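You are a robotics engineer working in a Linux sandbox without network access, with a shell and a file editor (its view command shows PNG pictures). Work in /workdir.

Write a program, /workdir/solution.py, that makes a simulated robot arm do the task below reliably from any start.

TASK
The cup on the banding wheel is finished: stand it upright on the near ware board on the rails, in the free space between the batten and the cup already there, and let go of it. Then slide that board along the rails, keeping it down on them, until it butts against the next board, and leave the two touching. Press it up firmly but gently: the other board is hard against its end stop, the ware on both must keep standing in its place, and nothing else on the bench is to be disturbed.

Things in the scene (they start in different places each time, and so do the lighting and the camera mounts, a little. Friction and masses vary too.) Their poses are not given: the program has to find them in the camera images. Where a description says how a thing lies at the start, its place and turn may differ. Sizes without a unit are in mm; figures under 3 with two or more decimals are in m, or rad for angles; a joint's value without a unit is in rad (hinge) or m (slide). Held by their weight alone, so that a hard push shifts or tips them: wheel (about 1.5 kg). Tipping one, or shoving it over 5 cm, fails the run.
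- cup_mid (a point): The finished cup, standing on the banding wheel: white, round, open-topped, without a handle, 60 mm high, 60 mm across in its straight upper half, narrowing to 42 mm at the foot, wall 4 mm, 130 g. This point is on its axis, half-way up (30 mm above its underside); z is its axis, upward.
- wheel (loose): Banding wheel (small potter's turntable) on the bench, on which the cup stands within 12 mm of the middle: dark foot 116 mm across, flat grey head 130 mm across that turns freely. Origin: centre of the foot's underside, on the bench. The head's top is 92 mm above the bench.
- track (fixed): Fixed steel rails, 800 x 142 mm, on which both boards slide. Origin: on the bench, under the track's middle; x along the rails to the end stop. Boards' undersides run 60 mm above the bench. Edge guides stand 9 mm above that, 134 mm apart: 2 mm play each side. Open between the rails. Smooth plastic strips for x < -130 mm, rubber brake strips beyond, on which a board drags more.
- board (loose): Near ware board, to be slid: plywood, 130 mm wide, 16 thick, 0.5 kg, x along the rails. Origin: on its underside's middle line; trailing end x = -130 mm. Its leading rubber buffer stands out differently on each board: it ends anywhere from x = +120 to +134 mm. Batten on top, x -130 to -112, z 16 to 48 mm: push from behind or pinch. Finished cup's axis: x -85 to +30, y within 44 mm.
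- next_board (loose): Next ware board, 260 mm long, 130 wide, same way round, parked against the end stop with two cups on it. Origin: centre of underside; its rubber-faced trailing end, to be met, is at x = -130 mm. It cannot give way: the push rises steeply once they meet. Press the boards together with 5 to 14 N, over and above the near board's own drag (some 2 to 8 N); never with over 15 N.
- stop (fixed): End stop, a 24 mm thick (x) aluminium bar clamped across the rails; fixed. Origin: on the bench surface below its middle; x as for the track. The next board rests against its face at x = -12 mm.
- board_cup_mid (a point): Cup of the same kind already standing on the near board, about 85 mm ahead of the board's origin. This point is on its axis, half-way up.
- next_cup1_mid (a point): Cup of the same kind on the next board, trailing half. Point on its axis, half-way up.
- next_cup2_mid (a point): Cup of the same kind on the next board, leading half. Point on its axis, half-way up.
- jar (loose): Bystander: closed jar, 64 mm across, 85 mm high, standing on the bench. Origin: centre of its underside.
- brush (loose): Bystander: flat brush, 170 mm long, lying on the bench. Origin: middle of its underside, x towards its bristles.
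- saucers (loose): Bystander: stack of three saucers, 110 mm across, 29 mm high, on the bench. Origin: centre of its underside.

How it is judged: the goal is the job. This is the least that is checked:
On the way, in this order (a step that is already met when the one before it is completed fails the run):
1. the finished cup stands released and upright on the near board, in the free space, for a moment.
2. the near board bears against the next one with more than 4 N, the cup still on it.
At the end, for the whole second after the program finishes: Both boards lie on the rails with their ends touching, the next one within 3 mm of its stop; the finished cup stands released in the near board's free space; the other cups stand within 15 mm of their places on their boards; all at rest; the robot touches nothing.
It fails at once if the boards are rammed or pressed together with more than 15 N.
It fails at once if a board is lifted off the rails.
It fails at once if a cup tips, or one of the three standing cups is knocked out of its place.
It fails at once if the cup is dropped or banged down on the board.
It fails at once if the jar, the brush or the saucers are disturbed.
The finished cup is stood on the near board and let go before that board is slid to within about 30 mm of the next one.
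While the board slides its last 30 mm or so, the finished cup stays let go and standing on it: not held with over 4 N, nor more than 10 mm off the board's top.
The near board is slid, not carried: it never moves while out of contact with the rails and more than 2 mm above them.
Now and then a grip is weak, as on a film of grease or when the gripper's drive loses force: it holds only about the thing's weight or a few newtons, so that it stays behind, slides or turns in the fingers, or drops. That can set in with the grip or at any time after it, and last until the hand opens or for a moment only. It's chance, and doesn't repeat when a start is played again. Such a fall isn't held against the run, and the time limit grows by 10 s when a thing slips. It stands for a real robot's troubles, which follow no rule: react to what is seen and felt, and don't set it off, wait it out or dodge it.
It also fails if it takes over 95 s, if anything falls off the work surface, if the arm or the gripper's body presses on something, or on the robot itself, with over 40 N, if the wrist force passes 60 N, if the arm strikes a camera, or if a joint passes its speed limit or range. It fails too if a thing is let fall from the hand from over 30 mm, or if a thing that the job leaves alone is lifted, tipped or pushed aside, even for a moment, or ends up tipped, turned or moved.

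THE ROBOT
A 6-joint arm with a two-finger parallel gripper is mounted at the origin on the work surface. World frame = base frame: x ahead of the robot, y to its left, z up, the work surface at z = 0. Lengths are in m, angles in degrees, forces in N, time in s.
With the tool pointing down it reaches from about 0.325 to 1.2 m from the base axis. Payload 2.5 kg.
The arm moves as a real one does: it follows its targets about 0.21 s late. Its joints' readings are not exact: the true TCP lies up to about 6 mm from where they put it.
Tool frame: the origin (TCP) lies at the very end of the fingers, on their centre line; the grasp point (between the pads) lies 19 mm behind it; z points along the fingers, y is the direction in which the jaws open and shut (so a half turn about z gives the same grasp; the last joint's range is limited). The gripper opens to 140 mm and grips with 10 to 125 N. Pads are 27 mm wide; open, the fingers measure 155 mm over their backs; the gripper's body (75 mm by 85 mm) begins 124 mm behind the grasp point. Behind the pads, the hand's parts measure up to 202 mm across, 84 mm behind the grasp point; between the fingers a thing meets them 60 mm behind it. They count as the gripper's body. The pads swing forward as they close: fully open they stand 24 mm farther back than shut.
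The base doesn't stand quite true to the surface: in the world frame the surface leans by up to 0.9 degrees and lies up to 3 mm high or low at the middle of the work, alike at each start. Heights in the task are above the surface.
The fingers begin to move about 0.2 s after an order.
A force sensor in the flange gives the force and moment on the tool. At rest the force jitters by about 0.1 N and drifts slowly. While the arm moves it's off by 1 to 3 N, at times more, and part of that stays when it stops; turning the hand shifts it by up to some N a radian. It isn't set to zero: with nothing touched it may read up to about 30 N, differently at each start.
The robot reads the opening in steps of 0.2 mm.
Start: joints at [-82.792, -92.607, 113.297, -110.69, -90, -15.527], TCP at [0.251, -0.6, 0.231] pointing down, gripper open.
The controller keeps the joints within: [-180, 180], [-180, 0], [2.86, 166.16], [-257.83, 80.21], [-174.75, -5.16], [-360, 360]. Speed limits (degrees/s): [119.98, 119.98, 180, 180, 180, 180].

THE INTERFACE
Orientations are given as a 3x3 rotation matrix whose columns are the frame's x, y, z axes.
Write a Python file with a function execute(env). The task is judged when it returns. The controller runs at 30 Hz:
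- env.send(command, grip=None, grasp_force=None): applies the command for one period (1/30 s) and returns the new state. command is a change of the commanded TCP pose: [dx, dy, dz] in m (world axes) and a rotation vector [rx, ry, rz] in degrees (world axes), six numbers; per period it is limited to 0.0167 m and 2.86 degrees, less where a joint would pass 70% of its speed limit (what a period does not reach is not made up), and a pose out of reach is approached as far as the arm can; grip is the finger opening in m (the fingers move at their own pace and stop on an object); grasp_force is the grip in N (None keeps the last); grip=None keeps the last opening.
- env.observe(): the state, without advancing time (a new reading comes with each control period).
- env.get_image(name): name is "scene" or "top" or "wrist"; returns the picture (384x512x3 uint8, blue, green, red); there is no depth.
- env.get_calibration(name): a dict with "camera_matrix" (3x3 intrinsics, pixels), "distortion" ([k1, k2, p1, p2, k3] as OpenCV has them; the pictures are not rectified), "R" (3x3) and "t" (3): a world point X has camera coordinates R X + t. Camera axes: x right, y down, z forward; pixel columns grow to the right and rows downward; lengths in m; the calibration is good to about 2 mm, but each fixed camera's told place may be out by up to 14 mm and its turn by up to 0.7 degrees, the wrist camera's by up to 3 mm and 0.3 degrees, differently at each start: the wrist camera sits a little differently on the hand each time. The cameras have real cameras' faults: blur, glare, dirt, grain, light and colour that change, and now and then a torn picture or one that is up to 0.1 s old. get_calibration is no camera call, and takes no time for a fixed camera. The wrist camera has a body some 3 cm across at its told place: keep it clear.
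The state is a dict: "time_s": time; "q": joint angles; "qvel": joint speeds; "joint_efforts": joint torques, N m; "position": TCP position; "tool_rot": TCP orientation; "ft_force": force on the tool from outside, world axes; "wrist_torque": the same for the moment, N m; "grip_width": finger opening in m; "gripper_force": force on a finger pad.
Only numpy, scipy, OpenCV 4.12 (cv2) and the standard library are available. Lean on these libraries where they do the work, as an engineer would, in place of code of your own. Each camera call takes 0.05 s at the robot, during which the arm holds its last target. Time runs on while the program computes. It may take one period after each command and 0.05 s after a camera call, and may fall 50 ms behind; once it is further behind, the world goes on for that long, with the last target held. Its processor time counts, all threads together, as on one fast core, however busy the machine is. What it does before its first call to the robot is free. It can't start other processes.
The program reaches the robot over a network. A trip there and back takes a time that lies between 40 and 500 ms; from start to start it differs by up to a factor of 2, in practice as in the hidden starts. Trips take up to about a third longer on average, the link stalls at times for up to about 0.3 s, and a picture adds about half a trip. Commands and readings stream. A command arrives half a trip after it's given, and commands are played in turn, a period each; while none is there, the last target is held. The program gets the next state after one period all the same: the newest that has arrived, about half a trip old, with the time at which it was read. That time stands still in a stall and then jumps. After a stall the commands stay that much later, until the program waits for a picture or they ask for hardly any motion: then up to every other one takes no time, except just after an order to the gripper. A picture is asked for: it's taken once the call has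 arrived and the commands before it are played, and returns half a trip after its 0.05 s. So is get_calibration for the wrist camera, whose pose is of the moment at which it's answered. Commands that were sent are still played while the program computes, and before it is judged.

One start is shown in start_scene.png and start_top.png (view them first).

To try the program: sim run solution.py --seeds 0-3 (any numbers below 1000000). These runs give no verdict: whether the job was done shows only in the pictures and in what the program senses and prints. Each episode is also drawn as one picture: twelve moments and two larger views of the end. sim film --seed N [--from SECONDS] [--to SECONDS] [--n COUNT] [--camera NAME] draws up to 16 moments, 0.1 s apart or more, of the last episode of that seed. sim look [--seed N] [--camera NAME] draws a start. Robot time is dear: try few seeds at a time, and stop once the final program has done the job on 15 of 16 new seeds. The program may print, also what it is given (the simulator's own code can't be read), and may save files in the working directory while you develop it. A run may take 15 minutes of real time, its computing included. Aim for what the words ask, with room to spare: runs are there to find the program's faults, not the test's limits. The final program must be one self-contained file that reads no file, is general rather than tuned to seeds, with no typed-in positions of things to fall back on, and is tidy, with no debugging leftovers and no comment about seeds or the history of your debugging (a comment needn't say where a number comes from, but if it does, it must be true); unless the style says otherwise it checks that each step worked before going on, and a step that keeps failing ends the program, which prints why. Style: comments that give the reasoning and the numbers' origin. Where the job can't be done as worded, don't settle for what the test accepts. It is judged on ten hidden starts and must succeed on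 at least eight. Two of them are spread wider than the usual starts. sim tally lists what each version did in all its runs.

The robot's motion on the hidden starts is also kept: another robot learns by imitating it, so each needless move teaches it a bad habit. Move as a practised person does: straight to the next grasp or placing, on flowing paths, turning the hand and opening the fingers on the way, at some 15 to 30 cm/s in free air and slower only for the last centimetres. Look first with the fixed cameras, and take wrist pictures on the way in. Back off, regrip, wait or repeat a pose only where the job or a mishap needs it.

View /workdir/start_scene.png

View /workdir/start_top.png

```bash
cd /workdir; ls -la; sim --help; sim run --help; sim look --help; sim film --help; nproc; python3 -c "import cv2,scipy,numpy;print(cv2.__version__,scipy.__version__,numpy.__version__)"; python3 -c "import matplotlib"
```

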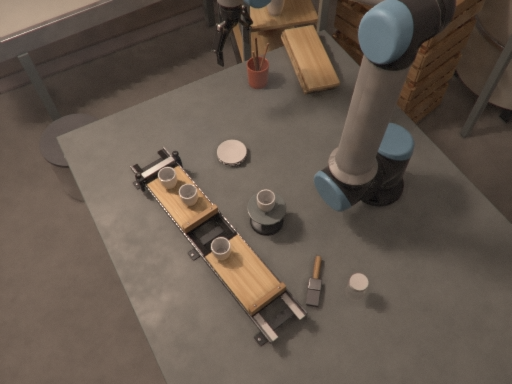

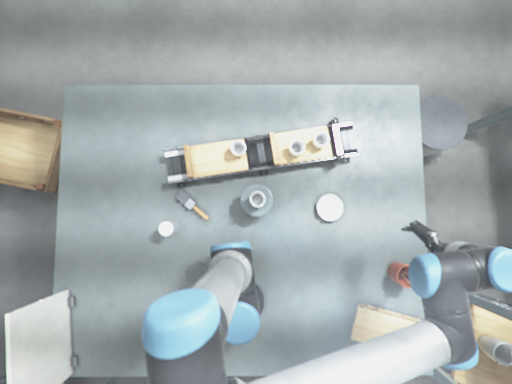

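```text
total 484
drwxr-xr-x  3 agent agent   4096 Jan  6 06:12 .
drwxr-xr-x 23 root  root    4096 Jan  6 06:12 ..
drwxr-xr-x  2 agent agent   4096 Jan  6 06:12 pics
-rw-r--r--  1 agent agent 237340 Jan  1  1970 start_scene.png
-rw-r--r--  1 agent agent 244900 Jan  1  1970 start_top.png
usage: sim [-h] {run,look,film,tally} ...

positional arguments:
  {run,look,film,tally}

options:
  -h, --help            show this help message and exit
usage: sim run [-h] [--seeds SEEDS] [--film] program

positional arguments:
  program

options:
  -h, --help     show this help message and exit
  --seeds SEEDS
  --film
usage: sim look [-h] [--seed SEED] [--camera CAMERA]

options:
  -h, --help       show this help message and exit
  --seed SEED
  --camera CAMERA
usage: sim film [-h] [--seed SEED] [--from START] [--to STOP] [--n N]
                [--camera CAMERA]

options:
  -h, --help       show this help message and exit
  --seed SEED
  --from START
  --to STOP
  --n N
  --camera CAMERA
4
4.12.0 1.16.1 2.3.5
Traceback (most recent call last):
  File "<string>", line 1, in <module>
    import matplotlib
ModuleNotFoundError: No module named 'matplotlib'
```

```bash
cd /workdir; mkdir -p d; cat > grab.py <<'E'
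import numpy as np, cv2, pickle, os, time
def execute(env):
    s=env.observe()
    out={'s':s}
    for n in ('top','scene','wrist'):
        out[n]=env.get_image(n); out[n+'_c']=env.get_calibration(n)
        print(n, env.observe()['time_s'])
    out['top2']=env.get_image('top');out['scene2']=env.get_image('scene')
    k=len(os.listdir('/workdir/d'))
    print(k, os.getcwd(), s)
    for n in ('top','scene','wrist'): print(n,out[n+'_c'])
    pickle.dump(out,open('/workdir/d/g_%d_%d.pk'%(time.time()*1000,os.getpid()),'wb'))
E
time sim run grab.py --seeds 0-1; ls d pics
```

```text
seed 0: ran (2.34 s)
  peaks (forces smoothed over 0.04 s; joint_speed as a share of its limit): {'wrist_N': 0.03, 'joint_speed': 0.0}
  printed:
    top 0.1333
    scene 0.375
    wrist 0.6333
    0 /workdir {'time_s': 0.0, 'q': array([ -82.79278908,  -92.60737105,  113.29739716, -110.6895765 ,
            -90.00026354,  -15.52814749]), 'qvel': array([ 0.10893735, -0.04684736, -0.18009039, -0.09097252, -0.15293812,
           -0.00952458]), 'joint_efforts': array([ 2.95795401e-02, -4.07978881e+01, -4.46701558e+01, -4.28666085e+00,
           -2.22219472e-02,  8.14894942e-03]), 'position': array([ 0.25119603, -0.59950672,  0.23120728]), 'tool_rot': array([[ 3.86475286e-01, -9.22299763e-01, -5.54769947e-06],
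           [-9.22299763e-01, -3.86475286e-01,  7.20806909e-06],
           [-8.79204916e-06,  2.33090134e-06, -1.00000000e+00]]), 'ft_force': array([  6.62970966,  12.20620602, -20.41119643]), 'wrist_torque': array([ 0.39875859, -0.03412456,  0.11019943]), 'gripper_force': 0.0, 'grip_width': 0.14012}
    top {'camera_matrix': array([[292.944,   0.   , 257.092],
           [  0.   , 292.984, 187.996],
           [  0.   ,   0.   ,   1.   ]]), 'distortion': array([-0.03299,  0.0374 ,  0.00034, -0.00014, -0.01302]), 'R': array([[-0.01304746, -0.99990055,  0.00535314],
           [-0.99580451,  0.01250872, -0.09064721],
           [ 0.09057123, -0.0065134 , -0.99586868]]), 't': array([-0.07185247,  0.46717942,  1.20087125])}
    scene {'camera_matrix': array([[491.62666667,   0.        , 260.72666667],
           [  0.        , 491.62666667, 203.44666667],
           [  0.        ,   0.        ,   1.        ]]), 'distortion': array([-0.0057,  0.    ,  0.    ,  0.    ,  0.    ]), 'R': array([[-0.88436909,  0.46673166,  0.00727171],
           [ 0.39754653,  0.76125777, -0.51229227],
           [-0.24463866, -0.45016461, -0.85878039]]), 't': array([ 0.40474269, -0.07995816,  1.79113673])}
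    wrist {'camera_matrix': array([[314.784,   0.   , 256.868],
           [  0.   , 314.448, 193.716],
           [  0.   ,   0.   ,   1.   ]]), 'distortion': array([-0.0554 ,  0.05924, -0.00071,  0.001  , -0.01984]), 'R': array([[-0.92243725, -0.38614533,  0.00113896],
           [-0.37763768,  0.90272184,  0.20611418],
           [-0.08061819,  0.18969728, -0.97852729]]), 't': array([0.0124631 , 0.60919997, 0.59302388])}
seed 1: ran (2.44 s)
  peaks (forces smoothed over 0.04 s; joint_speed as a share of its limit): {'wrist_N': 0.03, 'joint_speed': 0.0}
  printed:
    top 0.1583
    scene 0.3583
    wrist 0.6917
    1 /workdir {'time_s': 0.0, 'q': array([ -82.7923277 ,  -92.60694822,  113.29675372, -110.69003575,
            -90.0001332 ,  -15.52692711]), 'qvel': array([-0.01644258,  0.04153674, -0.15334901, -0.023059  ,  0.19595508,
            0.1486761 ]), 'joint_efforts': array([ 3.39816334e-02, -4.08245075e+01, -4.46601087e+01, -4.28364617e+00,
            2.10140755e-04,  1.89328741e-02]), 'position': array([ 0.25120288, -0.59951409,  0.23121097]), 'tool_rot': array([[ 3.86463068e-01, -9.22304883e-01, -1.80221423e-06],
           [-9.22304883e-01, -3.86463068e-01, -4.27857294e-06],
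           [ 3.24965947e-06,  3.31570141e-06, -1.00000000e+00]]), 'ft_force': array([  1.6695963 , -12.01876147,  -5.27361595]), 'wrist_torque': array([0.03763918, 0.00760181, 0.01081781]), 'gripper_force': 0.0, 'grip_width': 0.14012}
    top {'camera_matrix': array([[292.944,   0.   , 257.092],
           [  0.   , 292.984, 187.996],
           [  0.   ,   0.   ,   1.   ]]), 'distortion': array([-0.03299,  0.0374 ,  0.00034, -0.00014, -0.01302]), 'R': array([[-0.01980798, -0.99979555, -0.00406146],
           [-0.99469928,  0.02011666, -0.10083977],
           [ 0.10090086,  0.0020425 , -0.99489439]]), 't': array([-0.04461733,  0.4538231 ,  1.21380389])}
    scene {'camera_matrix': array([[491.62666667,   0.        , 260.72666667],
           [  0.        , 491.62666667, 203.44666667],
           [  0.        ,   0.        ,   1.        ]]), 'distortion': array([-0.0057,  0.    ,  0.    ,  0.    ,  0.    ]), 'R': array([[-0.87750545,  0.4795656 , -0.00100907],
           [ 0.41371714,  0.75594895, -0.50732565],
           [-0.24253312, -0.44559849, -0.86175383]]), 't': array([ 0.41756575, -0.10857355,  1.74413337])}
    wrist {'camera_matrix': array([[314.784,   0.   , 256.868],
           [  0.   , 314.448, 193.716],
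           [  0.   ,   0.   ,   1.   ]]), 'distortion': array([-0.0554 ,  0.05924, -0.00071,  0.001  , -0.01984]), 'R': array([[-0.92243741, -0.38614496,  0.00113898],
           [-0.37763732,  0.902722  ,  0.20611416],
           [-0.08061813,  0.18969729, -0.97852729]]), 't': array([0.0124643 , 0.60919965, 0.59302566])}
2 run
d:
g_1799215958405_874.pk
g_1799215958440_875.pk

pics:

real	0m7.200s
user	0m0.044s
sys	0m0.012s
```

```bash
cd /workdir; rm d/*; sed -i '/print/d' grab.py; sed -i "s/    k=len.*/    print(out['top_c']['t'])/" grab.py; for i in $(seq 0 15); do sim run grab.py --seeds $i >/dev/null; mv d/g_*.pk d/s$i.pk; done; ls d pics . ; cat > mont.py <<'E'
import pickle,cv2,numpy as np
for n in ('top','scene'):
  for k in range(2):
    ims=[pickle.load(open(f'd/s{i}.pk','rb'))[n] for i in range(8*k,8*k+8)]
    ims.append(pickle.load(open(f'd/s{k}.pk','rb'))['wrist'])
    cv2.imwrite(f'm_{n}{k}.png',np.vstack([np.hstack(ims[3*r:3*r+3]) for r in range(3)]))
E
python3 mont.py
```

View /workdir/m_top0.png

View /workdir/m_top1.png

View /workdir/m_scene0.png

```text
.:
d
grab.py
pics
start_scene.png
start_top.png

d:
s0.pk
s1.pk
s10.pk
s11.pk
s12.pk
s13.pk
s14.pk
s15.pk
s2.pk
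s3.pk
s4.pk
s5.pk
s6.pk
s7.pk
s8.pk
s9.pk

pics:
```

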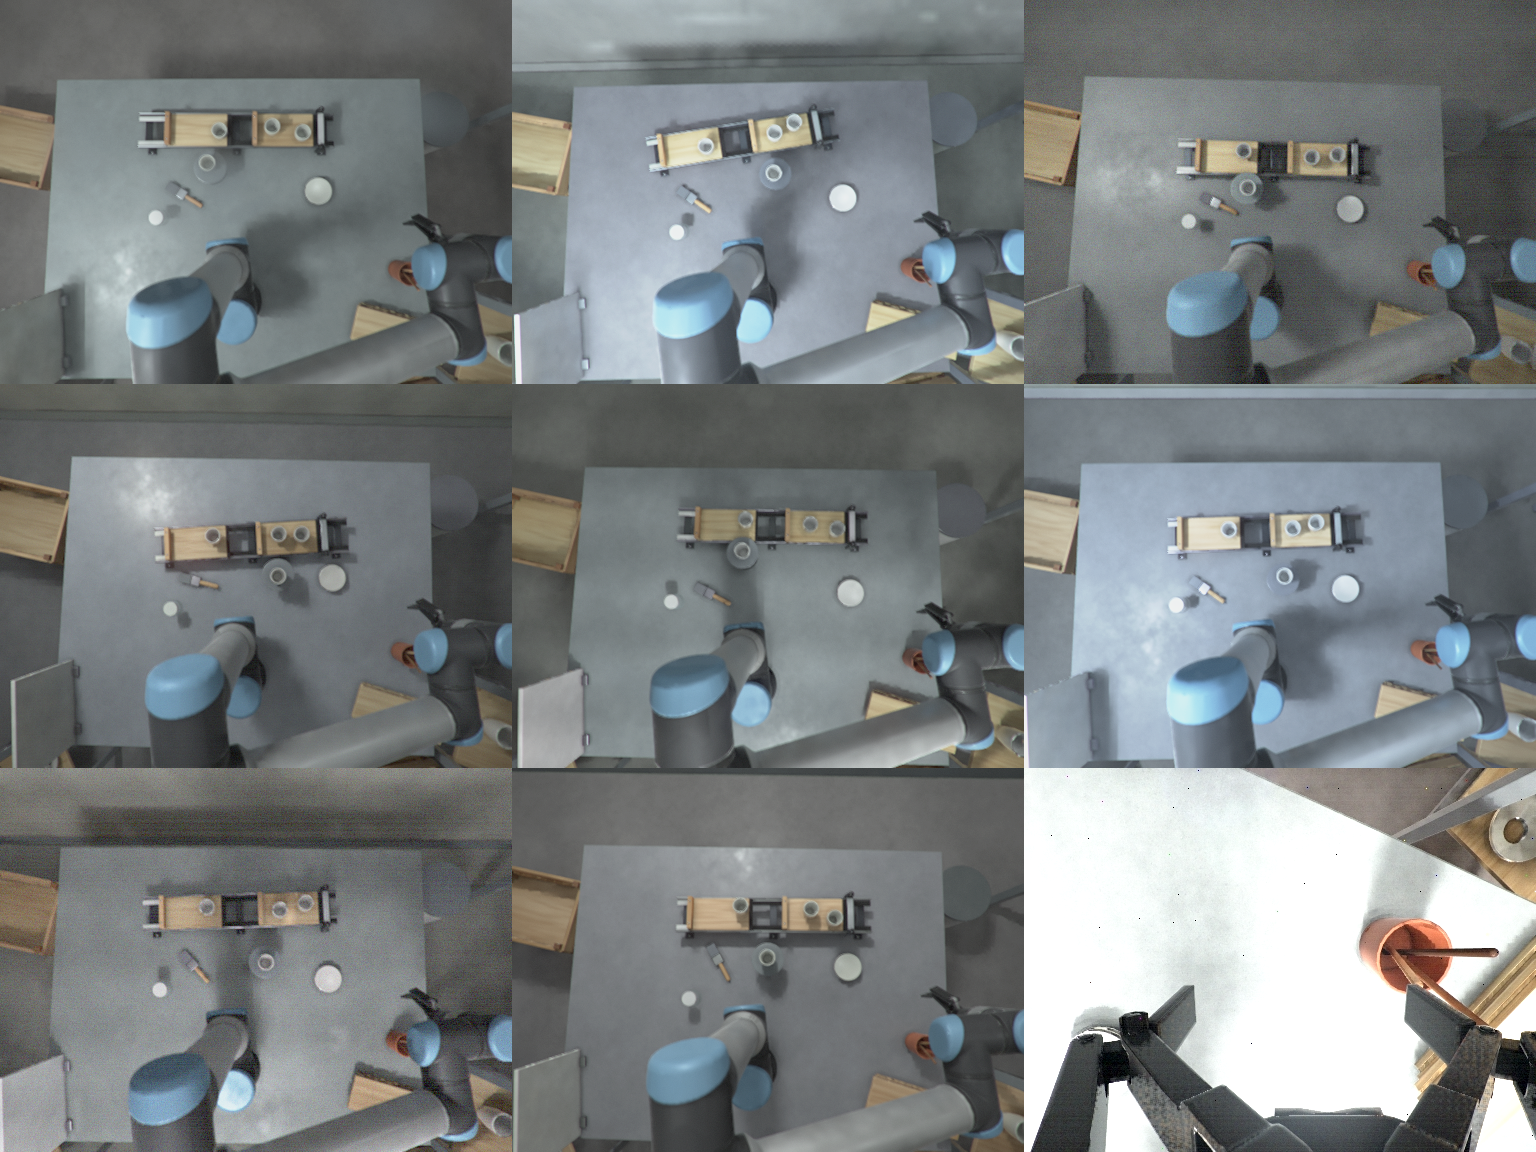

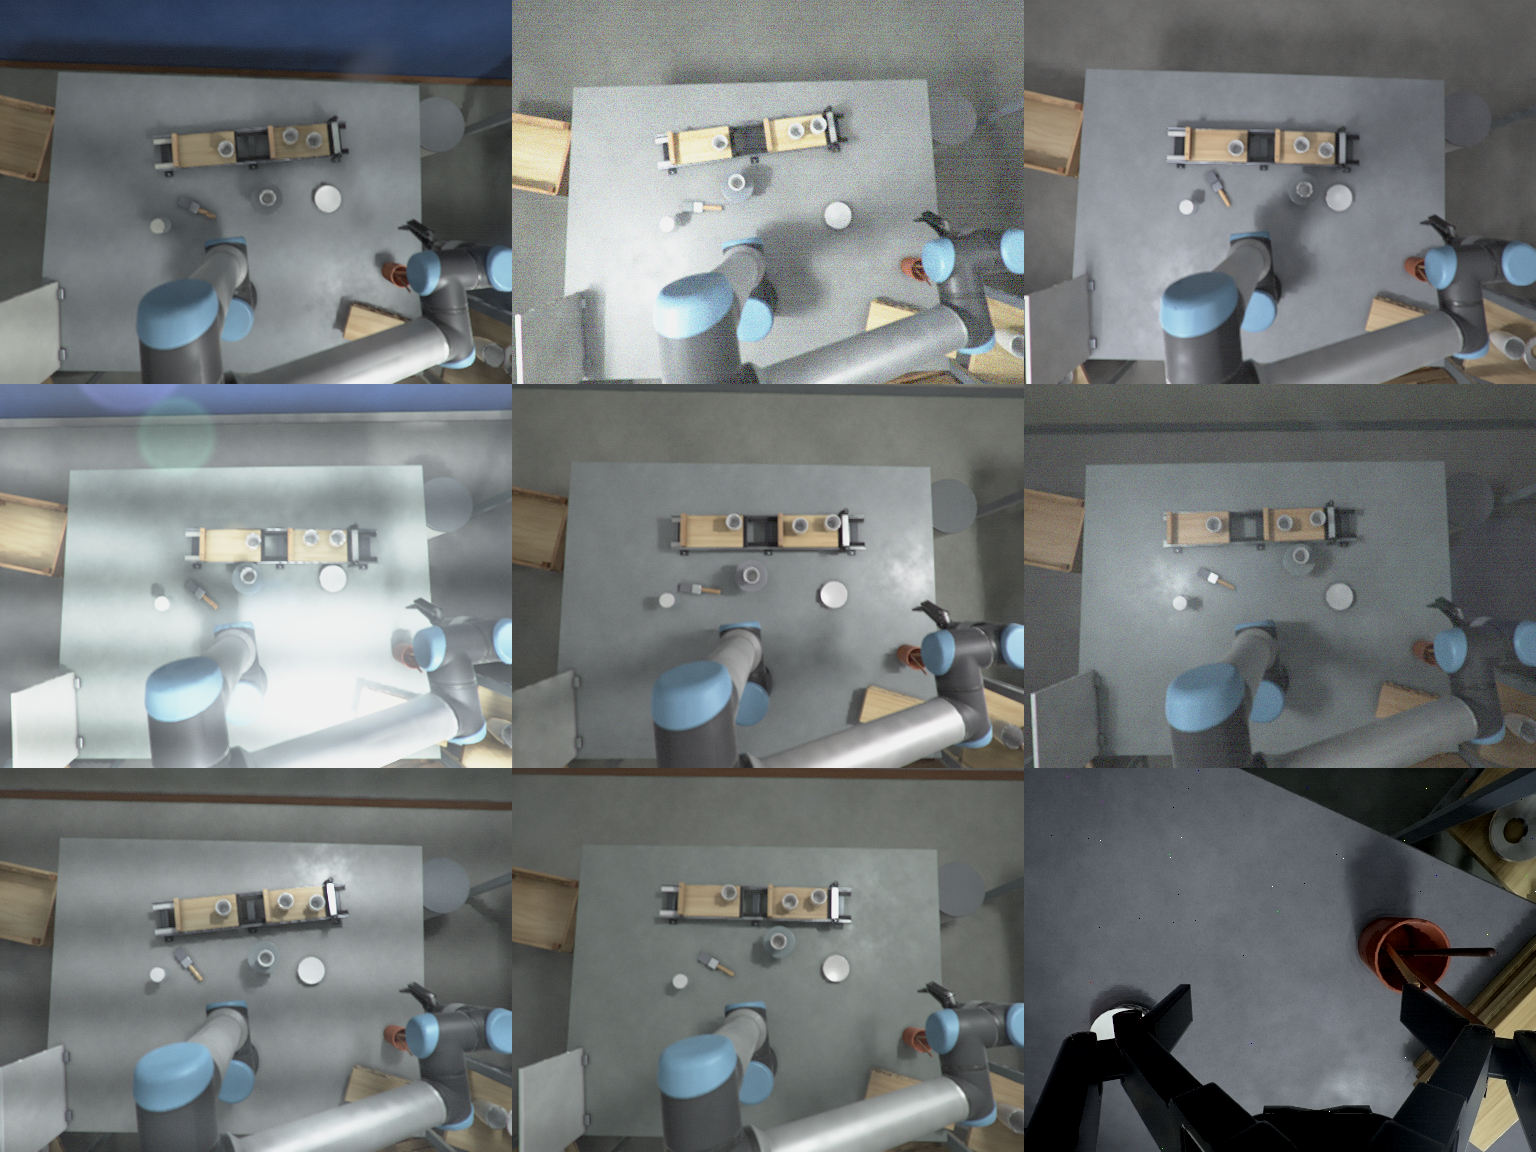

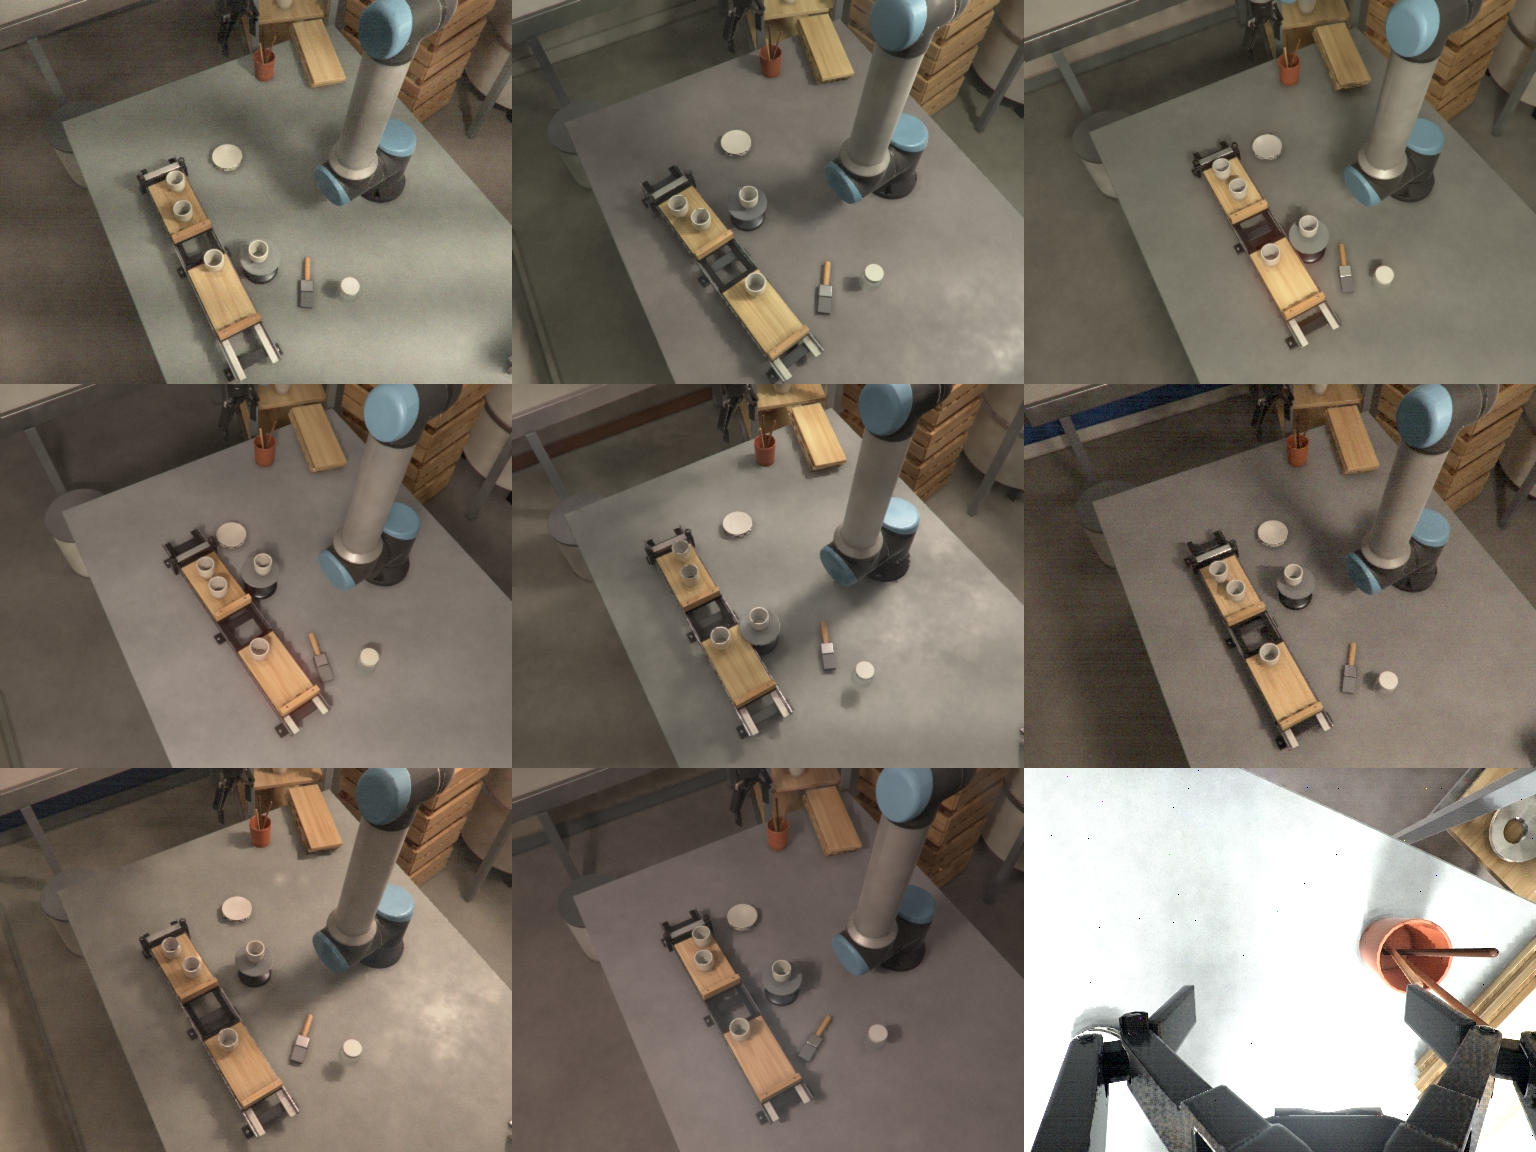

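```bash
cd /workdir; cat > ut.py <<'E'
import pickle,cv2,numpy as np
def proj(c,P):
    P=np.asarray(P,float); sh=P.shape[:-1]
    X=P.reshape(-1,3)@c['R'].T+c['t']; x=X[:,0]/X[:,2]; y=X[:,1]/X[:,2]
    k1,k2,p1,p2,k3=c['distortion']; r=x*x+y*y; f=1+r*(k1+r*(k2+r*k3))
    K=c['camera_matrix']
    return np.stack([K[0,0]*(x*f+2*p1*x*y+p2*(r+2*x*x))+K[0,2],K[1,1]*(y*f+p1*(r+2*y*y)+2*p2*x*y)+K[1,2]],-1).reshape(*sh,2)
def rect(im,c,z,x0=.3,x1=.9,y0=-.55,y1=.55,res=.0015):
    X,Y=np.meshgrid(np.arange(x1,x0,-res),np.arange(y1,y0,-res),indexing='ij')
    uv=proj(c,np.stack([X,Y,X*0+z],-1)).astype('f4')
    return cv2.remap(im,uv[...,0],uv[...,1],cv2.INTER_CUBIC)
E
python3 -c "
from ut import *
r=[]
for i in (0,4,11):
    d=pickle.load(open(f'd/s{i}.pk','rb'))
    r.append(np.hstack([rect(d[n],d[n+'_c'],.136) for n in ('top','scene')]))
cv2.imwrite('a.png',np.vstack(r))
for n in ('top','scene','wrist'):
    c=d[n+'_c'];print(-c['R'].T@c['t'])
s=d['s'];print(s['tool_rot'].T@(-c['R'].T@c['t']-s['position']), s['tool_rot'].T@c['R'].T)
"
```

View /workdir/a.png

```text
[ 0.33475824 -0.06707745  1.26708867]
[0.82127139 0.69674598 1.47312414]
[ 0.28936367 -0.65761821  0.4547162 ]
[ 0.06833346 -0.01273425 -0.22349286] [[-3.47195538e-04 -9.78521392e-01 -2.06145012e-01]
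 [ 9.99999299e-01 -5.73137123e-04  1.03631730e-03]
 [-1.13220800e-03 -2.06144507e-01  9.78520904e-01]]
```

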